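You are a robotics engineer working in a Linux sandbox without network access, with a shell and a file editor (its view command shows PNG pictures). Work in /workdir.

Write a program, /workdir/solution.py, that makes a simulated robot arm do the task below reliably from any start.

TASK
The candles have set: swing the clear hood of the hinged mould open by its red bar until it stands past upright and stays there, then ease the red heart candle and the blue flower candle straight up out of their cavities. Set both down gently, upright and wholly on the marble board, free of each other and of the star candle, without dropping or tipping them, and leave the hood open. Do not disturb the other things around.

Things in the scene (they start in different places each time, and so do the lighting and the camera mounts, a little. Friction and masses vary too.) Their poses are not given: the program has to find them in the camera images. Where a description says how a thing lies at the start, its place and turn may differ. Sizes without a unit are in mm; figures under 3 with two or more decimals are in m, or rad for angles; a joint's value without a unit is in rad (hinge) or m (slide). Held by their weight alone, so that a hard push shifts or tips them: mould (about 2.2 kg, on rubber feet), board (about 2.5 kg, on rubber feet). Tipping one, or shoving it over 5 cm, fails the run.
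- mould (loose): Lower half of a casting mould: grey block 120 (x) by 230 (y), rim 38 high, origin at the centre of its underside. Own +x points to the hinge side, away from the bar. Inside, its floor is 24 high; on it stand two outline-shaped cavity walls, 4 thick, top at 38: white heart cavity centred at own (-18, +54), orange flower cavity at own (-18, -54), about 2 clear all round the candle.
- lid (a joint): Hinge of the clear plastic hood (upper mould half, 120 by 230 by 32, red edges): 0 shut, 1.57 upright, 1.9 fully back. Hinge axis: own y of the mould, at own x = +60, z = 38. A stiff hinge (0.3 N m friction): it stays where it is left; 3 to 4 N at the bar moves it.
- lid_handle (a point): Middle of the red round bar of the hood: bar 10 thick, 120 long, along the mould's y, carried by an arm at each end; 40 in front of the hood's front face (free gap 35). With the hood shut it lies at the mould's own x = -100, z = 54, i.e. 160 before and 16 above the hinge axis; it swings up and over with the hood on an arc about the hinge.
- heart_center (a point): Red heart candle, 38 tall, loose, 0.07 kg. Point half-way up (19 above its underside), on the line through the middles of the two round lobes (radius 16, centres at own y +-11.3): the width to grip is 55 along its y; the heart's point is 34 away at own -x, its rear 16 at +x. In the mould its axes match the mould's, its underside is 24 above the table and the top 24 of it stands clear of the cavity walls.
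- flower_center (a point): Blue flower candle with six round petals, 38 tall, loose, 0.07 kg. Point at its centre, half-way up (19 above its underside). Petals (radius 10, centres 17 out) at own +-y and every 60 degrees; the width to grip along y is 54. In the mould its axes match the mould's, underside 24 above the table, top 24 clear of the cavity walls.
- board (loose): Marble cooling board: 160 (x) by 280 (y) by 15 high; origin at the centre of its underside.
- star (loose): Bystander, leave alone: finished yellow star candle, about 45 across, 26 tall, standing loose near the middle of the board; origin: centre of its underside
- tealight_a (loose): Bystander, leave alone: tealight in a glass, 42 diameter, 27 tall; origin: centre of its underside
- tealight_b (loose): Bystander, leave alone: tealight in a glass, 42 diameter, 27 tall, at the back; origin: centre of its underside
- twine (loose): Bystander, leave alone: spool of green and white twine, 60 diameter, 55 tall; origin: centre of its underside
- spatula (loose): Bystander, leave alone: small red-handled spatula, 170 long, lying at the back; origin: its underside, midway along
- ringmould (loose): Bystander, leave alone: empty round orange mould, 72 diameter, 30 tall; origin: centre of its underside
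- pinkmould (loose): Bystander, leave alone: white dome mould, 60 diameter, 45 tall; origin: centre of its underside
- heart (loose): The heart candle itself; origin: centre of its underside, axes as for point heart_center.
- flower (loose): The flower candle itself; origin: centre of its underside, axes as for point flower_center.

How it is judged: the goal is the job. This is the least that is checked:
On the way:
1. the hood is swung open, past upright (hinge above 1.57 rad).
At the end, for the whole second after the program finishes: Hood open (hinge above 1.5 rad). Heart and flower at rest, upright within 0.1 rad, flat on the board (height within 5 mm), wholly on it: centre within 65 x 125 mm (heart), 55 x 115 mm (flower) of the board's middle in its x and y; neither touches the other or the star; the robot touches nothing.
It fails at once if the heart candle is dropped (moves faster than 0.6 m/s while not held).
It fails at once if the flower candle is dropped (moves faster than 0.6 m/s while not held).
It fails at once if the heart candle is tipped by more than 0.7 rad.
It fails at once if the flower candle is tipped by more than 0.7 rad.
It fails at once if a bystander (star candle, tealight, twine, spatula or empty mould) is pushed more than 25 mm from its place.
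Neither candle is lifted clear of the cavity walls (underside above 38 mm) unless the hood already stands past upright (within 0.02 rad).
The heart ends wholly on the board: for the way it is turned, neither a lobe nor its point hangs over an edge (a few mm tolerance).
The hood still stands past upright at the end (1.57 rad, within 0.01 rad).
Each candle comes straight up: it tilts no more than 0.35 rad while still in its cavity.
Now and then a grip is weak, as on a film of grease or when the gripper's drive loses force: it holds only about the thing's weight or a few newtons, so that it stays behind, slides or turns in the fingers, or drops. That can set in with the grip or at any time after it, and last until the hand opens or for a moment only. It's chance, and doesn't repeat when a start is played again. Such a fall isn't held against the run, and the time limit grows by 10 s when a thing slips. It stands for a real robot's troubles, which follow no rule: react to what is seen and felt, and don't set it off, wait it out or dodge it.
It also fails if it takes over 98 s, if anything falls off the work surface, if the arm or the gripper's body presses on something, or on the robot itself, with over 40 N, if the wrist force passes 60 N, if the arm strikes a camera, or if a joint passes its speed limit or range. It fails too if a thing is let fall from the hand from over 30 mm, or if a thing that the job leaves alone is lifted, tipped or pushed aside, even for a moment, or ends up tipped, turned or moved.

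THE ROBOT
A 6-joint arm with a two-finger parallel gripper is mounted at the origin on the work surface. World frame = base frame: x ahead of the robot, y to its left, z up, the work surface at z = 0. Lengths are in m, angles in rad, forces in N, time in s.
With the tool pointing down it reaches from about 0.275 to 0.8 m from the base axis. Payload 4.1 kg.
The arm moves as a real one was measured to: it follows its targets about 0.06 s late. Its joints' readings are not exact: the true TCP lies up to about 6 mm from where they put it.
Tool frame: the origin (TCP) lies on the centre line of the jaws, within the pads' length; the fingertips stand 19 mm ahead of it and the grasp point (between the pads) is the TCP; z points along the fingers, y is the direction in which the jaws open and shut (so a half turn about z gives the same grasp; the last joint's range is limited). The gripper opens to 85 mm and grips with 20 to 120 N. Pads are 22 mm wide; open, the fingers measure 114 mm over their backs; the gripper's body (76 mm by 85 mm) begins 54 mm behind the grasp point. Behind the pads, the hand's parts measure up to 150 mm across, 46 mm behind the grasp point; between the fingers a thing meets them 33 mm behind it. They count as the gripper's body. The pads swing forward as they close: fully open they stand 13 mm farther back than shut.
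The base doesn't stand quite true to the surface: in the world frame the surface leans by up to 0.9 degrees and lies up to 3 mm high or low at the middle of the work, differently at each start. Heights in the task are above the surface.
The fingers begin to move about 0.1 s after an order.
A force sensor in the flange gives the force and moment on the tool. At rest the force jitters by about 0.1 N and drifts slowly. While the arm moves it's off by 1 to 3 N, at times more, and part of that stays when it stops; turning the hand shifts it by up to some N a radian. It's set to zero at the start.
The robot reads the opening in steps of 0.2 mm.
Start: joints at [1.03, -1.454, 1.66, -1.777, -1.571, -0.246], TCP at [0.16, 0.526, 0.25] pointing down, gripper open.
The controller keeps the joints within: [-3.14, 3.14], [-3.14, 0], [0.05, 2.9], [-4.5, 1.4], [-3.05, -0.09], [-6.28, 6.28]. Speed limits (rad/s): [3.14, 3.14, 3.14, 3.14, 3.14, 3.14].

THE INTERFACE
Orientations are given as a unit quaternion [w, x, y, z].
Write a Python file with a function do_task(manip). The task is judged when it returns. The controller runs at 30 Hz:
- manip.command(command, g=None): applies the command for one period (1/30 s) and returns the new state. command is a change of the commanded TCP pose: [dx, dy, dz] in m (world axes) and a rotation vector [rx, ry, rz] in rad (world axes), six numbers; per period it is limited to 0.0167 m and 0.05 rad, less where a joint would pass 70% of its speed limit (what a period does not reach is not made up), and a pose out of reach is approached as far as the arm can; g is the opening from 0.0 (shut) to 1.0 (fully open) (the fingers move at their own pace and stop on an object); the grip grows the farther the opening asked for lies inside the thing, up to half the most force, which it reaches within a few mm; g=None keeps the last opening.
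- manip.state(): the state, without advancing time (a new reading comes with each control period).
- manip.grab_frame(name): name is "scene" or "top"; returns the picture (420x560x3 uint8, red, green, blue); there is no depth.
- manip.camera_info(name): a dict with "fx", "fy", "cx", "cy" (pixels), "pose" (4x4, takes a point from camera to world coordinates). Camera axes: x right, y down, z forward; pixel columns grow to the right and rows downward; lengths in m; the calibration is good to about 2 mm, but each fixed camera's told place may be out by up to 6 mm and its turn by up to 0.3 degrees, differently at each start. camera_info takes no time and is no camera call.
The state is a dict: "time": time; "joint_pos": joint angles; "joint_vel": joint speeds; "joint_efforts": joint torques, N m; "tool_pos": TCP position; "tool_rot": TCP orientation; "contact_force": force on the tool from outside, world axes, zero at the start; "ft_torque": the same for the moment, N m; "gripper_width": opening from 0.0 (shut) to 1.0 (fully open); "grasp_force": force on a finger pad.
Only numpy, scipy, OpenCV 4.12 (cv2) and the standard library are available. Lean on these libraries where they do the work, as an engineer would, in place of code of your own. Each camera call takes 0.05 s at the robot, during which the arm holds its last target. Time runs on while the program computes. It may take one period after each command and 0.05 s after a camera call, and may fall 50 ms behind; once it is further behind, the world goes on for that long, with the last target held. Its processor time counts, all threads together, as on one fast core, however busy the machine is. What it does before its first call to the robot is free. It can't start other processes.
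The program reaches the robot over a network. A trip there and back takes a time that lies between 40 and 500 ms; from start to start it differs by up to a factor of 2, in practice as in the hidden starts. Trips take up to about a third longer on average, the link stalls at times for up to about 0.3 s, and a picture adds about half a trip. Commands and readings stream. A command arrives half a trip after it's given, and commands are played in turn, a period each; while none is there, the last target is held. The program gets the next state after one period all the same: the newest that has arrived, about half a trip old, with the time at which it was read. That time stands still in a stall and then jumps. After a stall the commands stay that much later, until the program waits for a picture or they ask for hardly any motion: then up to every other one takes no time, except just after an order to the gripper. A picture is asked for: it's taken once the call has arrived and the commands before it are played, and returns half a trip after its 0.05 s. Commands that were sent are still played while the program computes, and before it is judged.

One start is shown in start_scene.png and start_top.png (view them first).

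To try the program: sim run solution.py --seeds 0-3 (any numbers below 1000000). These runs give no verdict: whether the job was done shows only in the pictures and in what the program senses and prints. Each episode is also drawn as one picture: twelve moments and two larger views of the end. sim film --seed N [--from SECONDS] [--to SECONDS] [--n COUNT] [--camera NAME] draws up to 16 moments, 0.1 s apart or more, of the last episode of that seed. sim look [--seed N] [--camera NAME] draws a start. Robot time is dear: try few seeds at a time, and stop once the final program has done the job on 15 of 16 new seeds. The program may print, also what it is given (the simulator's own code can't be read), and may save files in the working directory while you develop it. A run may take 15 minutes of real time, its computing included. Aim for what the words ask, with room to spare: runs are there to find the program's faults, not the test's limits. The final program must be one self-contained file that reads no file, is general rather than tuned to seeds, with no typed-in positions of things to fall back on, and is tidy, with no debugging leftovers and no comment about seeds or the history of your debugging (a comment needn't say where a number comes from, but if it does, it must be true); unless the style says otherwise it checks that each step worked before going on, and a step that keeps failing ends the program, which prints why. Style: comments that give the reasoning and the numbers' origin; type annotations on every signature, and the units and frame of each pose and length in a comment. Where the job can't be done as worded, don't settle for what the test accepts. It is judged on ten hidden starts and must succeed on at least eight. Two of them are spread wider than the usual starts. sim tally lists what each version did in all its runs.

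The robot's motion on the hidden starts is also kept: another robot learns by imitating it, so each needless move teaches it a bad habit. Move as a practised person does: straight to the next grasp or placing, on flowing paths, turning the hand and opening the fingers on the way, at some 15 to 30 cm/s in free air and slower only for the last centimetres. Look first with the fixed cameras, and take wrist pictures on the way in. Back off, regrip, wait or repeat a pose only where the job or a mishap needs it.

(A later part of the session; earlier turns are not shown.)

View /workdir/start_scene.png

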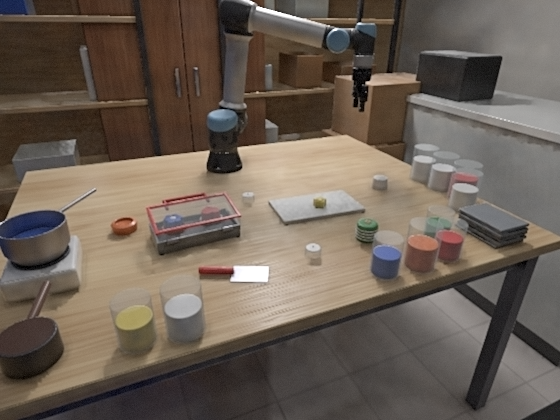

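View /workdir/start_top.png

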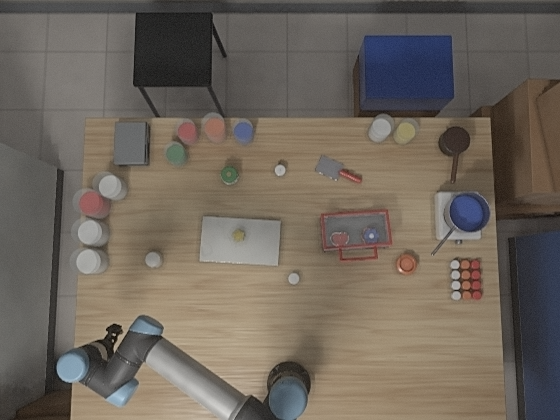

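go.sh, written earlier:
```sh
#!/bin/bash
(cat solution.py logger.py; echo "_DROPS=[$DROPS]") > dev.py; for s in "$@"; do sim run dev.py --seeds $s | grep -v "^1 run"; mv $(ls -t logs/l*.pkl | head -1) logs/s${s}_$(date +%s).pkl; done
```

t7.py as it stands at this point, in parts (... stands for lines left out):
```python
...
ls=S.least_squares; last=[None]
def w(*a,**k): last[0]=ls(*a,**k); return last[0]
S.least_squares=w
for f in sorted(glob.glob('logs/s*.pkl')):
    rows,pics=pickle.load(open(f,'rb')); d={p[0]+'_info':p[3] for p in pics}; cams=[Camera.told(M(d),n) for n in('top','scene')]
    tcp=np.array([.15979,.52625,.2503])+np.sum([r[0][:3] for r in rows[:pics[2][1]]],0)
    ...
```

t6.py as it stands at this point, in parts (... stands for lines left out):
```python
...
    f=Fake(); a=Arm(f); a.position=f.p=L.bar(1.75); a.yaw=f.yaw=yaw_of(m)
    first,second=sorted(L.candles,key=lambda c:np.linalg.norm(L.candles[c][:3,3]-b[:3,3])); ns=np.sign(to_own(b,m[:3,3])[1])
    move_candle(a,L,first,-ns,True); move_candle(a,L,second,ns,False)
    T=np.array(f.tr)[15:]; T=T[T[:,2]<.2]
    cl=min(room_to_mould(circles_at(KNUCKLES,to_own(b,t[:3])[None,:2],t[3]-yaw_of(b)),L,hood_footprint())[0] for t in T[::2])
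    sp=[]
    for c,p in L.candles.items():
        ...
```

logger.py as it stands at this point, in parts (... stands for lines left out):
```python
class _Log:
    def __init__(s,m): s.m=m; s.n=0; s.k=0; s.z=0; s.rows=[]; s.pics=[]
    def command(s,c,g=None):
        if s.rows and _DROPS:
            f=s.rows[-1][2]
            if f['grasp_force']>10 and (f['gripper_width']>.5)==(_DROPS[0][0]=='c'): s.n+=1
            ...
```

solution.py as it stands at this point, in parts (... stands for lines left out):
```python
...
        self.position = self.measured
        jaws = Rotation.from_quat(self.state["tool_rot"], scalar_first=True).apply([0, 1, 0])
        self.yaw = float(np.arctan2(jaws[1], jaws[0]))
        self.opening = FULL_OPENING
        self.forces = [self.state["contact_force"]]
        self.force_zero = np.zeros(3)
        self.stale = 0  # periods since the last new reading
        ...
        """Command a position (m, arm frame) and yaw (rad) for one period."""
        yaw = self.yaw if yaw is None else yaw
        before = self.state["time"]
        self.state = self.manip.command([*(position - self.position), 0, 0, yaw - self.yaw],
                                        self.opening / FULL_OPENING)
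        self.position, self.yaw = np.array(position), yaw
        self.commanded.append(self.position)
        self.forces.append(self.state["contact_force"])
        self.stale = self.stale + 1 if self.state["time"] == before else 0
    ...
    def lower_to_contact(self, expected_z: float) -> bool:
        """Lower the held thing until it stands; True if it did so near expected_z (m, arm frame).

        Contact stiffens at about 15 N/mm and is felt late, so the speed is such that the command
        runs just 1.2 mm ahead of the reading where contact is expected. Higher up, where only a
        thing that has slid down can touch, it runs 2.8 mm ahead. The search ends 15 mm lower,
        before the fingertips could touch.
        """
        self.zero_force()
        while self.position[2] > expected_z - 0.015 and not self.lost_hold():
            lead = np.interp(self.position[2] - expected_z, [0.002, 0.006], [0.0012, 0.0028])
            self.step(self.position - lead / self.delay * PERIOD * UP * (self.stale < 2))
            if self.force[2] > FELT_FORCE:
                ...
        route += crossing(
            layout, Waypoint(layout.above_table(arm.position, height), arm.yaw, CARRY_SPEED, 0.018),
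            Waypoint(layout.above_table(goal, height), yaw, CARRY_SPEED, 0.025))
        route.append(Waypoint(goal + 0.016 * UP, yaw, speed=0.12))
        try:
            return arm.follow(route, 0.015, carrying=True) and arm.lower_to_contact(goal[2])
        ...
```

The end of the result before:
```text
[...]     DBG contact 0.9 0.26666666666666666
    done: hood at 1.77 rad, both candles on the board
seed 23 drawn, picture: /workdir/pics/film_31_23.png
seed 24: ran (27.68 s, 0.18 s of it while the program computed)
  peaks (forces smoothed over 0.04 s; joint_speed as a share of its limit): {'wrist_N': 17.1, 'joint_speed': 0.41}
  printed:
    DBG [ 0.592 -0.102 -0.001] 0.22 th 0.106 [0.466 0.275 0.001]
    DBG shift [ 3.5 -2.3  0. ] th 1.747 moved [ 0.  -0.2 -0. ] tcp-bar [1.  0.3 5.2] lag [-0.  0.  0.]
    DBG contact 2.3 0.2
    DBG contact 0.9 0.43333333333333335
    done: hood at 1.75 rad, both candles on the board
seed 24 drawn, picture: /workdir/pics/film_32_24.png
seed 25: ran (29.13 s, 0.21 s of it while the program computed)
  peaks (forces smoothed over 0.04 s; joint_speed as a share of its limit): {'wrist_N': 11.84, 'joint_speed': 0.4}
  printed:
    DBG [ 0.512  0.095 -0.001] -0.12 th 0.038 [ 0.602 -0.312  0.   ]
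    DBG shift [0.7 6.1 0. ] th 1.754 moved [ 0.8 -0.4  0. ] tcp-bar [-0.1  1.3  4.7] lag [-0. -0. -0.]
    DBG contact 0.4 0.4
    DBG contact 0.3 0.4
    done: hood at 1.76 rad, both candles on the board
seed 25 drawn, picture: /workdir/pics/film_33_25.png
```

```bash
cd /workdir; sed -i 's/T=np.array(f.tr)\[15:\]; /T=np.array(f.tr); T=T[np.argmax(T[:,2]<.1):]; /' t6.py; python3 t6.py; python3 plot.py 25; python3 - <<'E'
import glob,pickle,numpy as np
for f in sorted(glob.glob('logs/s*.pkl')):
    rows,pics=pickle.load(open(f,'rb')); g=np.array([r[2]['grasp_force'] for r in rows]); on=np.flatnonzero(np.diff(np.r_[0,g>1,0])).reshape(-1,2)
    print(f[5:9],[(round(g[a+12:b-3].min()),round(g[a+12:b-3].max())) for a,b in on if b-a>20])
E
```

View /workdir/z.png

View /workdir/pics/film_33_25.png

```text
[[-6.0000e-03  1.7000e-02  3.2000e-01  9.7330e+00]
 [-4.0000e-03  1.8000e-02  3.4900e-01  1.0033e+01]
 [-0.0000e+00  1.8000e-02  3.9200e-01  1.0800e+01]
 [ 4.0000e-03  1.8000e-02  4.8700e-01  1.2350e+01]
 [ 8.0000e-03  2.0000e-02  6.5300e-01  1.5267e+01]]
s0_1 [(22, 24), (20, 20), (22, 22)]
s10_ [(24, 24), (20, 20), (18, 19), (22, 24)]
s11_ [(22, 23), (17, 18), (19, 21)]
s1_1 [(23, 24), (23, 24), (21, 22)]
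s20_ [(22, 24), (21, 22), (19, 21)]
s21_ [(22, 24), (20, 21), (22, 23)]
s22_ [(22, 24), (21, 22), (19, 20)]
s23_ [(24, 26), (20, 21), (22, 23)]
s24_ [(22, 24), (22, 23), (20, 21)]
s25_ [(22, 24), (21, 22), (23, 24)]
s2_1 [(23, 24), (19, 20), (21, 22)]
s3_1 [(22, 23), (19, 21), (17, 21)]
s4_1 [(23, 25), (21, 22), (23, 24)]
s5_1 [(23, 24), (23, 24), (1, 63), (19, 20)]
s6_1 [(23, 24), (21, 22), (22, 24)]
s7_1 [(1, 59)]
s7_1 [(6, 9)]
s7_1 [(22, 22), (2, 64), (19, 20)]
s8_1 [(23, 25), (20, 21), (22, 23)]
s999 [(48, 53), (8, 42)]
s9_1 [(1, 24), (21, 21)]
```

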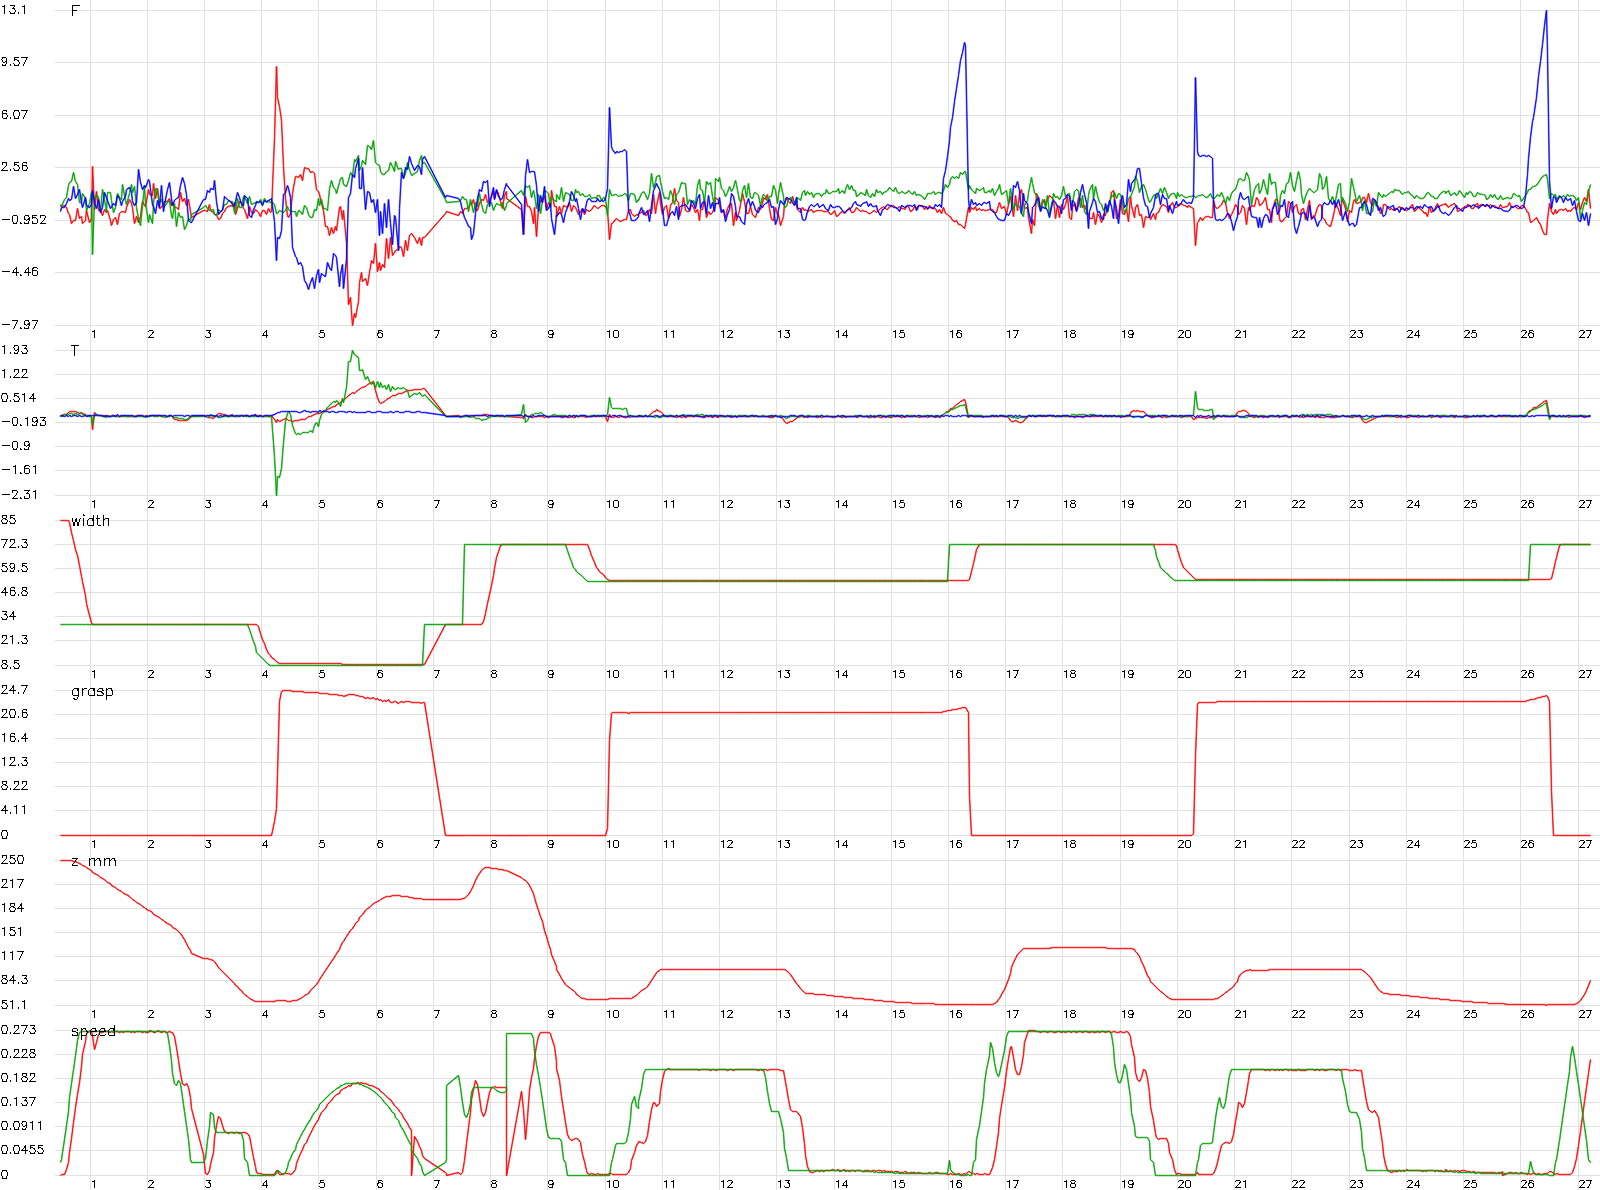

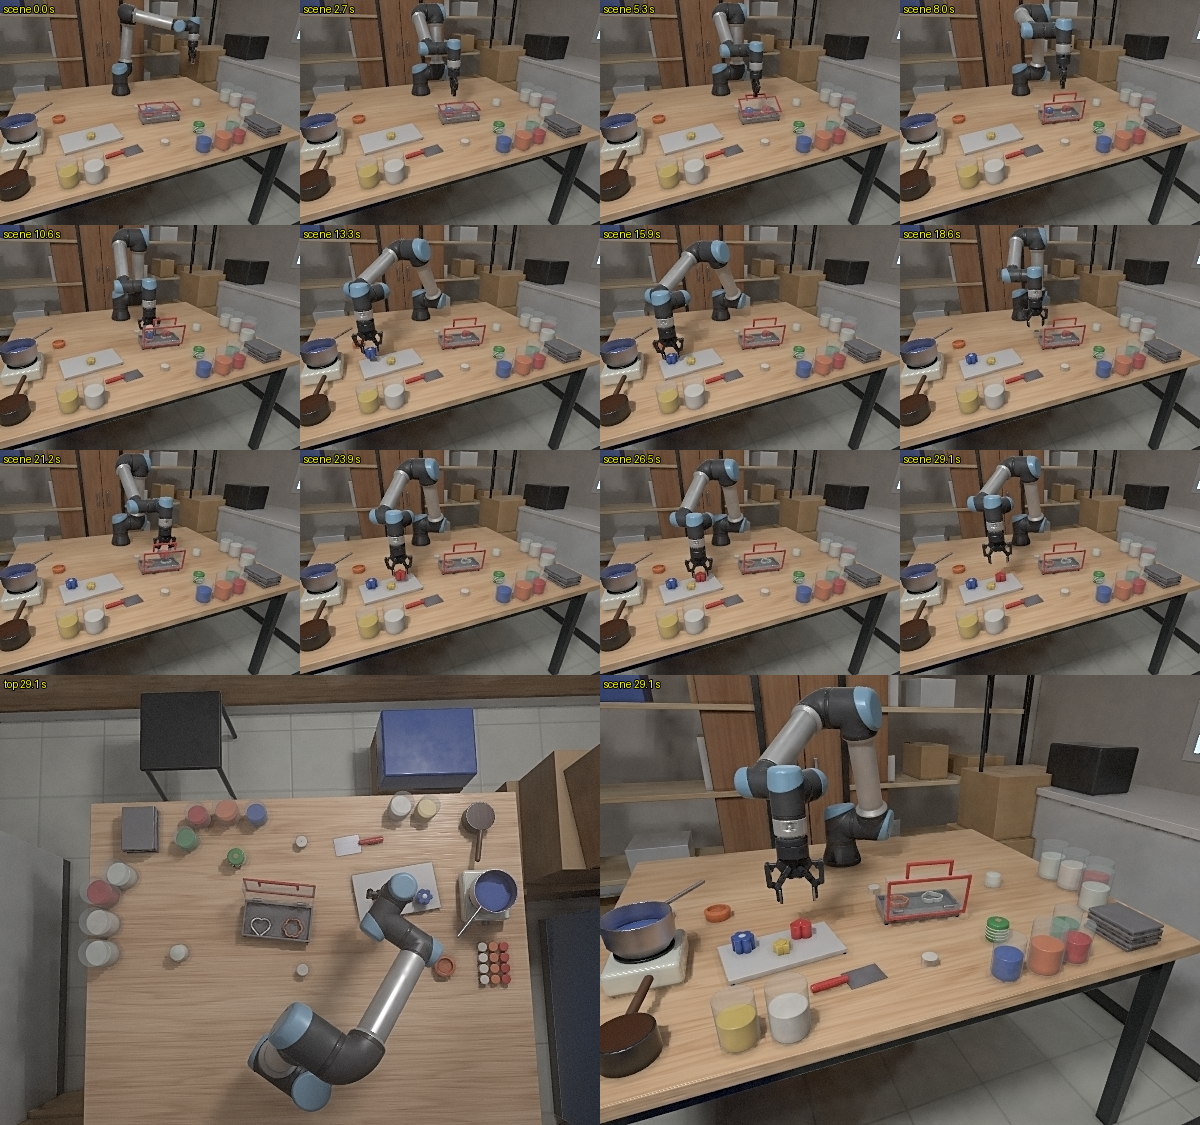

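```bash
cd /workdir; sed -i 's/t\[3\]-yaw_of(b))/t[3]-np.pi\/2-yaw_of(b))/; s/T=T\[np.argmax(T\[:,2\]<.1):\]; /T=T[15:]; /; s/s.g=g; /s.g=s.g if g is None else g; /' t6.py
python3 - <<'E'
s=open('solution.py').read()
def rep(a,b):
    global s
    assert s.count(a)==1,(a,s.count(a)); s=s.replace(a,b)
rep('''        self.state = self.manip.command([*(position - self.position), 0, 0, yaw - self.yaw],
                                        self.opening / FULL_OPENING)
        self.position, self.yaw = np.array(position), yaw
''','''        # An order to the gripper keeps the link from making up for a stall, so none is repeated.
        order = None if self.opening == self.ordered else self.opening / FULL_OPENING
        self.state = self.manip.command([*(position - self.position), 0, 0, yaw - self.yaw], order)
        self.position, self.yaw, self.ordered = np.array(position), yaw, self.opening
''')
rep("        self.opening = FULL_OPENING\n","        self.opening = self.ordered = FULL_OPENING  # wanted, and last sent\n")
rep("[0.002, 0.006], [0.0012, 0.0028]","[0.002, 0.006], [0.0015, 0.0032]")
rep("about 15 N/mm and is felt late","about 12 N/mm and is felt late")
rep("just 1.2 mm ahead","just 1.5 mm ahead"); rep("it runs 2.8 mm ahead","it runs 3.2 mm ahead")
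rep("goal + 0.016 * UP, yaw, speed=0.12","goal + 0.014 * UP, yaw, speed=0.12")
open('solution.py','w').write(s)
l=open('logger.py').read()
l=l.replace("        if s.rows and _DROPS:","        g0=g; s.last=g if g is not None else getattr(s,'last',1.); g=s.last if s.k>0 or _DROPS else g\n        if s.rows and _DROPS:")
open('logger.py','w').write(l)
E
python3 t6.py; ./go.sh 25; python3 plot.py 25; cat solution.py
```

View /workdir/z.png

```text
[[ 0.02   0.017  0.32   9.733]
 [ 0.02   0.018  0.349 10.033]
 [ 0.026  0.018  0.392 10.8  ]
 [ 0.032  0.018  0.487 12.35 ]
 [ 0.032  0.02   0.653 15.267]]
seed 25: ran (28.36 s, 0.32 s of it while the program computed)
  peaks (forces smoothed over 0.04 s; joint_speed as a share of its limit): {'wrist_N': 13.07, 'joint_speed': 0.4}
  printed:
    DBG [ 0.512  0.095 -0.001] -0.12 th 0.038 [ 0.602 -0.312  0.   ]
    DBG shift [0.6 6.2 0. ] th 1.754 moved [ 0.8 -0.5  0. ] tcp-bar [-0.1  1.3  4.6] lag [-0.  0. -0.]
    DBG contact 0.3 0.43333333333333335
    DBG contact 0.2 0.36666666666666664
    done: hood at 1.76 rad, both candles on the board
seed 25 drawn, picture: /workdir/pics/film_34_25.png
"""Swing the hood of the candle mould open and move both candles to the marble board.

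Units are m, rad, N and s, except in names that end in _px (pixels). Frames:
  world  the robot's base frame, as the cameras see it
  arm    the same frame as the joint readings give it; Layout.hand_shift leads from world to arm
  mould, board, candle  the things' own frames, as the task describes them
A pose is a 4x4 matrix that takes points from a thing's own frame to the world. The hand always
points down; its yaw is the direction, about world z, of the line along which the jaws move.
"""
from __future__ import annotations

from dataclasses import dataclass, field, replace
from typing import Any, Callable

import cv2
import numpy as np
from scipy.ndimage import map_coordinates
from scipy.optimize import least_squares
from scipy.spatial.transform import Rotation

Array = np.ndarray
UP = np.array([0.0, 0.0, 1.0])
PERIOD = 1 / 30

# Mould and hood (m, mould frame, hood shut). From the task, except for the centre lines of the
# hood's red edges, which were fitted to pictures.
HINGE = np.array([0.060, 0.0, 0.038])
BAR = np.array([-0.100, 0.0, 0.054])
EDGE_X, EDGE_Y, EDGE_Z = 0.058, 0.112, 0.070
MOULD_HALF = np.array([0.060, 0.115])
MOULD_FLOOR = 0.024
BAR_THICKNESS = 0.010
BAR_ROLL = 0.005  # m/rad, its radius: as the hood opens the bar rolls toward the fingertips
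HOOD_GOAL = 1.75  # rad: half-way between upright (1.57) and the stop (1.9)
HOOD_OPEN = 1.64  # rad: upright plus twice the error of the angle read from pictures

# Board, star and candles (m, own frames), from the task.
BOARD_HALF = np.array([0.080, 0.140])
BOARD_TOP = 0.015
STAR_RADIUS = 0.024
CANDLE_HEIGHT = 0.038

# Hand (m). The round blue cap on the wrist lies on the tool axis; its size and its height above
# the TCP were fitted to pictures.
FULL_OPENING = 0.085
CAP_HEIGHT, CAP_RADIUS = 0.292, 0.037
CAP_INSET = 0.002  # it shows this much nearer the base than gripping the bar finds the axis
BAR_OPENING = 0.030  # puts a 14.5 mm finger in the middle of the 35 mm gap behind the bar
CANDLE_OPENING = 0.072  # 8.5 mm to spare on each side of a candle
# The grip was measured to grow by about 16 N per mm asked for inside a thing. Some 24 N holds
# bar and candles easily, yet lets them slide in the pads before the wrist is overloaded.
SQUEEZE = 0.0015
# TCP above a candle's underside. The fingertips, about 15 mm lower at this opening, then cover
# 17 of the candle's 24 free mm and stay 7 mm above the cavity wall.
GRIP_HEIGHT = 0.036
CARRY_HEIGHT = 0.064  # candle's underside above the table: 23 mm over the star on the board
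TRAVEL_HEIGHT = 0.130  # TCP of the empty hand above the table
OVER_HOOD = 0.250  # TCP height at which the fingertips pass 25 mm over the raised bar
INNER_REACH = 0.330  # paths keep this far from the base axis; the arm's limit is 0.275

CRUISE = 0.27  # m/s
CARRY_SPEED = 0.20  # m/s, with a candle in the hand
ACCELERATION = 0.8  # m/s^2
TURN_RATE = 1.35  # rad/s: 90% of what a command may ask for
BUMP_FORCE = 20.0  # N: a collision; moving and turning alone shift the reading by some 5 N
FELT_FORCE = 2.5  # N: the least force that counts as contact in slow motion
HELD_FORCE = 4.0  # N on a pad: below this the grip is weak or gone
FIRM_FORCE = 12.0  # N on a pad: more than half of the usual grip
GIVE = 3e-5  # m/N: measured give of fingers and mould, which the joint readings do not show
ATTEMPTS = 4  # per step
COLOUR_BLUR = 0.004  # m on the table: the top camera smears colour over a little more than 1 px


class Failure(Exception):
    """The job cannot go on; the message says why."""


class Collision(Failure):
    """The hand met something unexpected and has stopped."""


# Weights of red, green and blue that bring a colour out. Each sums to zero, so grey gives zero.
Weights = tuple[int, int, int]
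RED = (1, -2, 1)  # also zero on the wood, whose green lies half-way between its red and blue
WARM = (1, 0, -1)  # high on the wood, low on the marble
YELLOW = (0, 1, -1)
CYAN = (-1, 1, 0)


@dataclass(frozen=True, eq=False)
class Candle:
    name: str
    cavity: Array  # m, mould frame: where its origin stands
    width: float  # m, across the grip (own y)
    discs: Array  # m, own frame: rows of x, y, radius that together make its outline
    eye: float  # m: radius of the white spot in the middle of its top
    symmetry: int  # how many times in a full turn it looks the same
    hue: Weights
    least_tint: float  # about half of what the wax shows in pictures


HEART = Candle("heart", np.array([-0.018, 0.054, MOULD_FLOOR]), 0.0546,
               np.array([[0, 0.0113, 0.016], [0, -0.0113, 0.016], [-0.014, 0, 0.014],
                         [-0.022, 0, 0.0085], [-0.029, 0, 0.004]]), 0.0, 1, (2, -3, 1), 0.28)
FLOWER = Candle("flower", np.array([-0.018, -0.054, MOULD_FLOOR]), 0.054,
                np.array([[0, 0, 0.017]] + [[0.017 * np.sin(a), 0.017 * np.cos(a), 0.010]
                                            for a in np.arange(6) * np.pi / 3]),
                0.008, 6, (-1, -1, 2), 0.15)


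# ---------------------------------------------------------------------------------- geometry

def rotation(vector: Array) -> Array:
    """Rotation matrix of a rotation vector (rad)."""
    return cv2.Rodrigues(np.asarray(vector, float))[0]


def make_pose(x: float, y: float, yaw: float, z: float = 0.0) -> Array:
    """Level pose at x, y, z (m), turned by yaw (rad)."""
    pose = np.eye(4)
    pose[:3, :3] = rotation(yaw * UP)
    pose[:3, 3] = x, y, z
    return pose


def transform(pose: Array, points: Array) -> Array:
    """Points (..., 3; m) taken from the pose's own frame to its parent frame."""
    return np.asarray(points) @ pose[:3, :3].T + pose[:3, 3]


def to_own(pose: Array, points: Array) -> Array:
    """Points (..., 3; m) taken from the parent frame to the pose's own frame."""
    return (np.asarray(points) - pose[:3, 3]) @ pose[:3, :3]


def yaw_of(pose: Array) -> float:
    """Turn of a pose about z (rad)."""
    return float(np.arctan2(pose[1, 0], pose[0, 0]))


def nearest_turn(yaw: float, reference: float) -> float:
    """The hand yaw nearest the reference that gives the same grasp as yaw (rad)."""
    return reference + (yaw - reference + np.pi / 2) % np.pi - np.pi / 2


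def swing(points: Array, angle: float) -> Array:
    """Points of the shut hood (m, mould frame) with the hinge at the given angle (rad)."""
    return (points - HINGE) @ rotation([0, angle, 0]).T + HINGE


def rectangle(half_x: float, half_y: float, z: float) -> Array:
    """The four sides (4, 2, 3; m) of a level rectangle about the origin."""
    corners = np.array([[-1, -1, 1], [1, -1, 1], [1, 1, 1], [-1, 1, 1]]) * [half_x, half_y, z]
    return np.stack([corners, np.roll(corners, -1, axis=0)], axis=1)


def along(lines: Array, shares: Array) -> Array:
    """Points (line, share, axis) at the given shares of the length of each line."""
    return lines[:, :1] + shares[None, :, None] * (lines[:, 1:] - lines[:, :1])


def distance_to_lines(points: Array, lines: Array) -> Array:
    """Distances (..., line) from points (..., axis) to line segments (line, 2, axis)."""
    offset, span = points[..., None, :] - lines[:, 0], lines[:, 1] - lines[:, 0]
    share = np.clip((offset * span).sum(-1) / ((span**2).sum(-1) + 1e-12), 0, 1)
    return np.linalg.norm(offset - share[..., None] * span, axis=-1)


# All that is red on the shut hood (m, mould frame): its four top edges, the bar and its two arms.
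HOOD_LINES = np.concatenate([
    rectangle(EDGE_X, EDGE_Y, EDGE_Z),
    BAR + np.array([[[0, -0.06, 0], [0, 0.06, 0]], [[0, -0.06, 0], [0.04, -0.06, 0]],
                    [[0, 0.06, 0], [0.04, 0.06, 0]]])])


# ------------------------------------------------------------------------------------ vision

@dataclass(frozen=True)
class Camera:
    name: str
    focal_px: Array
    centre_px: Array
    pose: Array  # camera to world

    @staticmethod
    def told(manip: Any, name: str) -> Camera:
        """The camera as the robot's calibration gives it."""
        info = manip.camera_info(name)
        return Camera(name, np.array([info["fx"], info["fy"]]),
                      np.array([info["cx"], info["cy"]]), np.array(info["pose"]))

    def corrected(self, error: Array) -> Camera:
        """The camera moved by error[:3] (m) and turned by error[3:] (rad), in world axes."""
        pose = self.pose.copy()
        pose[:3, 3] += error[:3]
        pose[:3, :3] = rotation(error[3:]) @ pose[:3, :3]
        return replace(self, pose=pose)

    def project(self, points: Array) -> Array:
        """Pixels (..., 2) of world points (..., 3; m)."""
        own = to_own(self.pose, points)
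        return own[..., :2] / own[..., 2:] * self.focal_px + self.centre_px

    def point_at_height(self, pixel: Array, z: float) -> Array:
        """The world point (m) at height z that a pixel shows."""
        ray = self.pose[:3, :3] @ np.append((pixel - self.centre_px) / self.focal_px, 1.0)
        return self.pose[:3, 3] + ray * (z - self.pose[2, 3]) / ray[2]


def colour(image: Array, weights: Weights) -> Array:
    """Strength of a colour in grey levels. Being linear, it keeps blurred edges in place."""
    return image.astype(np.float32) @ np.float32(weights)


def tint(image: Array, weights: Weights) -> Array:
    """Strength of a colour as a share of the brightness, which light and shade hardly change."""
    return colour(image, weights) / (colour(image, (1, 1, 1)) + 12)


def sample(channel: Array, pixels: Array) -> Array:
    """Values of an image channel at pixels (..., 2), interpolated."""
    return map_coordinates(channel, [pixels[..., 1], pixels[..., 0]], order=1, mode="nearest")


def peaks_across(channel: Array, pixels: Array, normals: Array, reach_px: float,
                 edge: bool) -> tuple[Array, Array]:
    """Pixels and strengths of the ridge or edge found along each normal, within reach_px."""
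    steps = np.arange(-reach_px, reach_px + 0.1, 0.25)
    profile = sample(channel, pixels[:, None] + normals[:, None] * steps[:, None])
    if edge:
        profile = np.abs(np.gradient(profile, 0.25, axis=1))
    strength = profile.max(axis=1)
    weight = np.clip(profile - 0.5 * strength[:, None], 0, None) + 1e-9
    return pixels + normals * (weight @ steps / weight.sum(axis=1))[:, None], strength


@dataclass
class Sighting:
    """Points on a thing's lines (m, own frame) and where one camera saw those lines."""
    points: Array
    pixels: Array
    normals: Array

    def misfit_px(self, camera: Camera, pose: Array) -> Array:
        """How far the points lie from the lines seen, with the thing at the given pose."""
        return ((camera.project(transform(pose, self.points)) - self.pixels) * self.normals).sum(1)


def line_samples(camera: Camera, pose: Array, lines: Array) -> tuple[Array, Array, Array, Array]:
    """Own points (m), pixels, image normals and line numbers, every 12 mm or so along lines."""
    counts = np.ceil(np.linalg.norm(lines[:, 1] - lines[:, 0], axis=1) / 0.012).astype(int)
    points = np.concatenate([np.linspace(*line, n + 2)[1:-1] for line, n in zip(lines, counts)])
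    number = np.repeat(np.arange(len(lines)), counts)
    span = np.diff(camera.project(transform(pose, lines)), axis=1)[number, 0]
    normals = span[:, ::-1] * [-1, 1] / np.linalg.norm(span, axis=1, keepdims=True)
    return points, camera.project(transform(pose, points)), normals, number


def hood_pose(mould: Array, angle: float) -> Array:
    """Pose that takes points of the shut hood to the world, with the hinge at angle (rad)."""
    turn = np.eye(4)
    turn[:3, :3] = rotation([0, angle, 0])
    turn[:3, 3] = HINGE - turn[:3, :3] @ HINGE
    return mould @ turn


def sight_hood(red: Array, camera: Camera, mould: Array, angle: float) -> Sighting:
    """The hood's red lines near where they are expected, where nothing else red blurs them."""
    pose = hood_pose(mould, angle)
    points, pixels, normals, number = line_samples(camera, pose, HOOD_LINES)
    apart = distance_to_lines(pixels, camera.project(transform(pose, HOOD_LINES)))
    apart[np.arange(len(number)), number] = np.inf
    keep = apart.min(axis=1) > 5.5  # px: a blurred line is about 5 px wide
    for candle in (HEART, FLOWER):
        middle = transform(mould, candle.cavity + 0.7 * CANDLE_HEIGHT * UP)
        radius_px = 0.033 * camera.focal_px[0] / to_own(camera.pose, middle)[2]
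        keep &= np.linalg.norm(pixels - camera.project(middle), axis=1) > radius_px + 3
    found, strength = peaks_across(red, pixels, normals, 4.5, edge=False)
    keep &= strength > max(12, 0.4 * np.percentile(strength, 80))  # else hidden by the arm
    return Sighting(points[keep], found[keep], normals[keep])


def sight_board(warm: Array, camera: Camera, board: Array) -> Sighting:
    """The board's outline near where it is expected."""
    lines = rectangle(*BOARD_HALF, BOARD_TOP)
    middles = lines.mean(axis=1)[:, :2]
    facing = ((to_own(board, camera.pose[:3, 3])[:2] - middles) * middles).sum(axis=1) > 0
    # A side that faces the camera is marble too, so the outline runs along its foot. Seen from
    # a low camera that foot is lost in shadow.
    lines[facing, :, 2] = 0.003
    if camera.name == "scene":
        lines = lines[~facing]
    points, pixels, normals, _ = line_samples(camera, board, lines)
    found, _ = peaks_across(warm, pixels, normals, 4.5, edge=True)
    return Sighting(points[::2], found[::2], normals[::2])


def weighted(misfit_px: Array) -> Array:
    """Misfits in standard deviations, with outliers tamed.

    One sample scatters by 0.15 to 0.4 px; 0.6 px allows for neighbours erring alike.
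    """
    return 0.5 * np.arcsinh(misfit_px / 0.5) / 0.6


def find_shape(channel: Array, camera: Camera, centre: Array, half_size: Array, cell: float,
               yaws: Array, draw: Callable[[Array, Callable[[Array], Array]], Any],
               radius: float) -> tuple[Array, float]:
    """Best match (x, y, yaw; world) of a shape in a plan view, and its correlation.

    The view is level, has cells of the given size (m) and reaches half_size (m) around centre
    (m, world). draw(canvas, to_cells) paints the shape, which lies within radius (m) of its
    origin; to_cells turns its own points into 16ths of a cell, as OpenCV's shift of 4 takes them.
< truncated lines 328-812 >
....position) for w in (start, goal))
        yaw = start.yaw + (goal.yaw - start.yaw) * before / (before + after)
        route.append(replace(goal, position=point, yaw=yaw, blend=0.06))
    return route + [goal]


# Circles (x, y, radius; m, candle frame) round the opened fingertips, and round the knuckles and
# the gripper's body above them.
FINGERS = np.array([[0, 0.042, 0.013], [0, -0.042, 0.013]])
KNUCKLES = np.array([[0, 0.048, 0.022], [0, -0.048, 0.022], [0, 0, 0.042]])


def circles_at(circles: Array, spots: Array, yaw: float) -> Array:
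    """Circles (spot, circle, 3; m) turned by yaw (rad) and moved to each spot (spot, 2; m)."""
    centres = spots[:, None] + circles[:, :2] @ rotation(yaw * UP)[:2, :2].T
    return np.dstack([centres, np.broadcast_to(circles[:, 2], centres.shape[:2])])


def room_on_board(circles: Array) -> Array:
    """For each spot, how far (m) its circles (board frame) stay inside the board's edges."""
    return (BOARD_HALF - np.abs(circles[..., :2]) - circles[..., 2:]).min(axis=(1, 2))


def room_beside(circles: Array, others: Array) -> Array:
    """For each spot, the least gap (m) between its circles and other circles."""
    apart = np.linalg.norm(circles[:, :, None, :2] - others[:, :2], axis=-1)
    return (apart - circles[..., 2:] - others[:, 2]).min(axis=(1, 2))


def room_to_mould(circles: Array, layout: Layout, lines: Array) -> Array:
    """For each spot, the least gap (m) from its circles (board frame) to lines (mould frame)."""
    lines = to_own(layout.board, transform(layout.mould, lines))[..., :2]
    return (distance_to_lines(circles[..., :2], lines) - circles[..., 2:]).min(axis=(1, 2))


def hood_footprint() -> Array:
    """Sides (m, mould frame) of the strip behind the hinge that the open hood stands over."""
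    return rectangle(0.030, MOULD_HALF[1], 0) + HINGE + [0.030, 0, 0]


def choose_spot(layout: Layout, candle: Candle, side: float) -> Array:
    """Pose for a candle on the board, if possible on its +y (side 1) or -y (side -1) half.

    Of the spots that leave 18 mm to spare all round, or as much as can be had, it takes the one
    that needs the least turn and keeps the hand most over the board, where the air is free.
    """
    xs, ys = np.arange(-0.048, 0.049, 0.004), np.arange(0.05, 0.112, 0.003)
    spots = np.stack(np.meshgrid(xs, np.append(ys, -ys)), axis=-1).reshape(-1, 2)
    best, best_cost = np.eye(4), np.inf
    for turn in np.arange(-5, 6) * np.pi / 10:
        yaw = yaw_of(layout.candles[candle]) + turn - yaw_of(layout.board)
        wax, fingers, hand = (circles_at(c, spots, yaw) for c in (candle.discs, FINGERS, KNUCKLES))
        spare = np.minimum.reduce([
            room_on_board(wax), room_beside(np.hstack([wax, fingers]), layout.neighbours(candle)),
            room_to_mould(hand, layout, hood_footprint())])
        cost = (-np.minimum(spare, 0.018) + 0.006 * abs(turn) - 0.1 * room_on_board(hand)
                + 0.015 * (spots[:, 1] * side < 0))
        index = np.argmin(cost)
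        if cost[index] < best_cost:
            best, best_cost = make_pose(*spots[index], yaw, BOARD_TOP), cost[index]
    return layout.board @ best


def stands_well(layout: Layout, candle: Candle) -> bool:
    """Whether a candle is wholly on the board and free, with more to spare than vision errs."""
    pose = layout.candles[candle]
    wax = circles_at(candle.discs, to_own(layout.board, pose[:3, 3])[None, :2],
                     yaw_of(pose) - yaw_of(layout.board))
    return min(room_on_board(wax)[0], room_beside(wax, layout.neighbours(candle))[0]) > 0.005


def best_grasp(layout: Layout, candle: Candle, hand_yaw: float) -> Array:
    """The pose of a fallen candle, turned by its symmetry to where the fingers have most room."""
    pose = layout.candles[candle]
    spot = to_own(layout.board, pose[:3, 3])[None, :2]
    options = []
    for turn in np.arange(candle.symmetry) * 2 * np.pi / candle.symmetry:
        yaw = yaw_of(pose) + turn
        fingers, hand = (circles_at(c, spot, yaw - yaw_of(layout.board)) for c in (FINGERS, KNUCKLES))
        spare = min(room_beside(fingers, layout.neighbours(candle))[0],
                    room_to_mould(hand, layout, hood_footprint())[0], 0.010)
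        if layout.support(pose[:3, 3]) < MOULD_FLOOR:  # the fingertips go lower than the rim
            spare = min(spare, room_to_mould(fingers, layout, rectangle(*MOULD_HALF, 0))[0])
        wrist_turn = abs(nearest_turn(yaw + np.pi / 2, hand_yaw) - hand_yaw)
        options.append((spare - 0.001 * wrist_turn, turn))
    spare, turn = max(options)
    if spare < -0.004:  # the circles are about this much wider than the fingers
        raise Failure(f"there is no room for the fingers round the {candle.name}")
    return pose @ make_pose(0, 0, turn)


# --------------------------------------------------------------------------------------- job

def swing_hood(arm: Arm, layout: Layout) -> None:
    """Carry the gripped bar along its arc to HOOD_GOAL, or until the grip fades or it jams.

    The hand stays upright and the round bar rolls between the pads. Uneven rolling and any error
    in the starting angle move the true arc by some mm, so the hand gives way across the arc.
    """
    start = angle = layout.hood_angle
    across = layout.mould[:3, 1]
    radius = np.linalg.norm(BAR - HINGE)
    hinge = transform(layout.mould, HINGE) + layout.hand_shift
    shift = arm.position - layout.bar(start)
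    periods = int((0.6 + abs(HOOD_GOAL - start) * radius / 0.15) / PERIOD)
    for share in np.linspace(0, 1, periods + 1)[1:]:
        spoke = arm.measured - shift - hinge
        aside = spoke @ across
        spoke = spoke - aside * across
        length = np.linalg.norm(spoke)
        shift = shift + arm.relief(spoke / length, length - radius) + arm.relief(across, aside)
        turned = start + (HOOD_GOAL - start) * share**2 * (3 - 2 * share) - angle
        angle += turned
        shift += BAR_ROLL * turned * UP
        arm.step(layout.bar(angle) + shift)
        # A loose bar that is pushed along by one pad would drag the mould; that is no firm grip.
        if arm.state["grasp_force"] < FIRM_FORCE or np.linalg.norm(arm.force) > 35:
            return


def open_hood(arm: Arm, layout: Layout) -> None:
    """Grip the bar and swing the hood past upright, again from where it stays if the bar slips."""
    # Halt over the bar, the fingertips 20 mm above the hood's top edge, to sight the wrist cap.
    yaw = nearest_turn(yaw_of(layout.mould), arm.yaw)
    hover = layout.bar(layout.hood_angle) + 0.055 * UP
    route = crossing(layout, Waypoint(arm.position, arm.yaw),
                     Waypoint(hover + 0.035 * UP, yaw, blend=0.06, opening=BAR_OPENING))
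    arm.follow(route[1:] + [Waypoint(hover, yaw)])
    top = layout.cameras[0]
    layout.hand_shift = measure_hand_shift(arm.look([top])[0], top, arm.position)

    for _ in range(ATTEMPTS):
        bar = layout.bar(layout.hood_angle)
        route = [Waypoint(bar - 0.003 * UP, yaw, speed=0.08)]  # deep, as the bar will roll down
        if np.linalg.norm((arm.position - bar)[:2]) > 0.006 or arm.position[2] > bar[2] + 0.045:
            # Unless the fingers are still round the bar, they come down on it from above.
            route.insert(0, Waypoint(bar + 0.040 * UP, yaw, blend=0.01))
            if arm.position[2] < bar[2] + 0.035:
                route.insert(0, Waypoint(np.append(arm.position[:2], bar[2] + 0.040), yaw, blend=0.01))
        arm.zero_force()
        try:
            arm.follow(route)
            if arm.grip(BAR_THICKNESS):
                swing_hood(arm, layout)
        except Collision as collision:
            print(collision)
        arm.opening = BAR_OPENING  # the fingers open while the pictures are taken
        arm.step(arm.position)
        update_hood(layout, arm.look(layout.cameras))
        if layout.hood_angle > HOOD_OPEN:
            return
        print(f"the hood stays at {layout.hood_angle:.2f} rad")
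    raise Failure("the hood could not be opened")


def reach_candle(arm: Arm, layout: Layout, pose: Array, from_bar: bool) -> bool:
    """Bring the opened fingers round the candle at pose; False if they meet something."""
    grasp = transform(pose, GRIP_HEIGHT * UP) + layout.hand_shift
    if from_bar:
        # Of the two equal quarter turns, the clockwise one takes the last joint toward mid-range.
        yaw = nearest_turn(yaw_of(pose) + np.pi / 2, arm.yaw - np.pi / 2)
        # The fingertips (19 mm) must rise past the bar (5 mm) before the hand comes forward.
        top = np.append(arm.position[:2], layout.bar(layout.hood_angle)[2] + 0.050)
        route = [Waypoint(top, arm.yaw, blend=0.02),
                 Waypoint(np.append(grasp[:2], top[2] - 0.01), arm.yaw + 0.7 * (yaw - arm.yaw),
                          blend=0.07, opening=CANDLE_OPENING),
                 Waypoint(grasp + 0.035 * UP, yaw, blend=0.01)]
    else:
        yaw = nearest_turn(yaw_of(pose) + np.pi / 2, arm.yaw)
        level = max(arm.position[2], layout.above_table(grasp, TRAVEL_HEIGHT)[2])
        route = crossing(layout, Waypoint(np.append(arm.position[:2], level), arm.yaw, blend=0.04),
                         Waypoint(np.append(grasp[:2], level), yaw, blend=0.04))
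    arm.held_at = grasp
    try:
        return arm.follow(route + [Waypoint(grasp + 0.020 * UP, yaw),
                                   Waypoint(grasp, yaw, speed=0.07)])
    except Collision as collision:
        print(collision)
        return False


def carry_candle(arm: Arm, layout: Layout, pose: Array, spot: Array) -> bool:
    """Lift the gripped candle straight up from pose and stand it on spot; False on a mishap.

    It returns only when the candle is down or gone, so the hand may then always be opened.
    """
    # What the hand gave way in gripping was mostly an error of hand_shift, and holds at the spot.
    hold = arm.position - pose[:3, 3]
    goal = spot[:3, 3] + hold
    yaw = nearest_turn(arm.yaw + yaw_of(spot) - yaw_of(pose), arm.yaw)
    for extra in (0.0, 0.025):  # if the candle strikes something, go on higher
        height = CARRY_HEIGHT + hold[2] + extra
        # The path has strayed by the cavity's 2 mm only after 30 mm of lift. That frees the candle
        # from the 14 mm wall even if it has slid down to the fingertips.
        route = [Waypoint(arm.position + 0.016 * UP, arm.yaw, speed=0.06)]
        route += crossing(
            layout, Waypoint(layout.above_table(arm.position, height), arm.yaw, CARRY_SPEED, 0.018),
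            Waypoint(layout.above_table(goal, height), yaw, CARRY_SPEED, 0.025))
        route.append(Waypoint(goal + 0.014 * UP, yaw, speed=0.12))
        try:
            return arm.follow(route, 0.015, carrying=True) and arm.lower_to_contact(goal[2])
        except Collision as collision:
            print(collision)
            arm.zero_force()
    raise Failure("the candle keeps striking something on its way")


def look_for_candle(arm: Arm, layout: Layout, candle: Candle, near: Array) -> None:
    """Take the open hand out of the top camera's way and find a candle near a point (m, world).

    Wrist and forearm lie on the clockwise side of the hand, so that is the way to swing.
    """
    top = np.append(arm.position[:2], OVER_HOOD)
    radius = max(np.linalg.norm(near[:2]), INNER_REACH)
    # 0.22 m aside also uncovers a candle that has bounced 0.1 m.
    bearing = np.arctan2(near[1], near[0]) - 0.22 / radius
    aside = rotation(bearing * UP) @ [radius, 0, OVER_HOOD]
    arm.follow(crossing(layout, Waypoint(top, arm.yaw, blend=0.04), Waypoint(aside, arm.yaw)))
    images = arm.look(layout.cameras[:1])
    layout.candles[candle] = find_candle(images[0], layout, candle, near)


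def move_candle(arm: Arm, layout: Layout, candle: Candle, side: float, from_bar: bool) -> None:
    """Stand a candle on the given side of the board, fetching it again if it gets away."""
    for attempt in range(ATTEMPTS):
        pose, spot = layout.candles[candle], choose_spot(layout, candle, side)
        stood = (reach_candle(arm, layout, pose, from_bar and attempt == 0)
                 and arm.grip(candle.width) and carry_candle(arm, layout, pose, spot))
        arm.release(CANDLE_OPENING)
        if stood:
            layout.candles[candle] = spot
            return
        print(f"the {candle.name} was not felt to stand on its spot; looking for it")
        look_for_candle(arm, layout, candle, arm.held_at)
        if stands_well(layout, candle):
            return
        layout.candles[candle] = best_grasp(layout, candle, arm.yaw)
    raise Failure(f"the {candle.name} could not be brought to the board")


def check_result(arm: Arm, layout: Layout) -> None:
    """Lift the hand clear and confirm by sight that the hood is open and both candles stand."""
    clear = layout.above_table(arm.position, TRAVEL_HEIGHT)
    if arm.position[2] < clear[2]:
        arm.follow([Waypoint(clear, arm.yaw)])
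    images = arm.look(layout.cameras)
    update_hood(layout, images)
    if layout.hood_angle < HOOD_OPEN:
        raise Failure(f"the hood has sunk back to {layout.hood_angle:.2f} rad")
    for candle, pose in layout.candles.items():
        if not seen_in_place(images, layout, candle):
            look_for_candle(arm, layout, candle, pose[:3, 3])
        if not stands_well(layout, candle):
            raise Failure(f"the {candle.name} does not stand free on the board")


def do_task(manip: Any) -> None:
    """Open the hood and stand both candles on the board; prints why if it has to give up."""
    arm = Arm(manip)
    cameras = [Camera.told(manip, name) for name in ("top", "scene")]
    try:
        layout = survey(cameras, arm.look(cameras))
        m0 = layout.mould; print("DBG", m0[:3, 3].round(3), round(yaw_of(m0), 2), "th", round(layout.hood_angle, 3), layout.board[:3, 3].round(3))
        open_hood(arm, layout)
        print("DBG shift", (layout.hand_shift * 1000).round(1), "th", round(layout.hood_angle, 3), "moved", (to_own(m0, layout.mould[:3, 3]) * 1000).round(1), "tcp-bar", ((arm.position - layout.bar(layout.hood_angle)) @ m0[:3, :3] * 1000).round(1), "lag", (1000 * (arm.position - arm.measured)).round(1))
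        layout.candles = {c: layout.mould @ make_pose(*c.cavity[:2], 0, c.cavity[2])
                          for c in (HEART, FLOWER)}
        # The candle nearer the board goes first, to the far half: neither passes over the other.
        first, second = sorted(layout.candles, key=lambda c: np.linalg.norm(
            layout.candles[c][:3, 3] - layout.board[:3, 3]))
        near_side = np.sign(to_own(layout.board, layout.mould[:3, 3])[1])
        move_candle(arm, layout, first, -near_side, from_bar=True)
        move_candle(arm, layout, second, near_side, from_bar=False)
        check_result(arm, layout)
    except Failure as failure:
        print(f"stopped: {failure}")
    else:
        print(f"done: hood at {layout.hood_angle:.2f} rad, both candles on the board")
```

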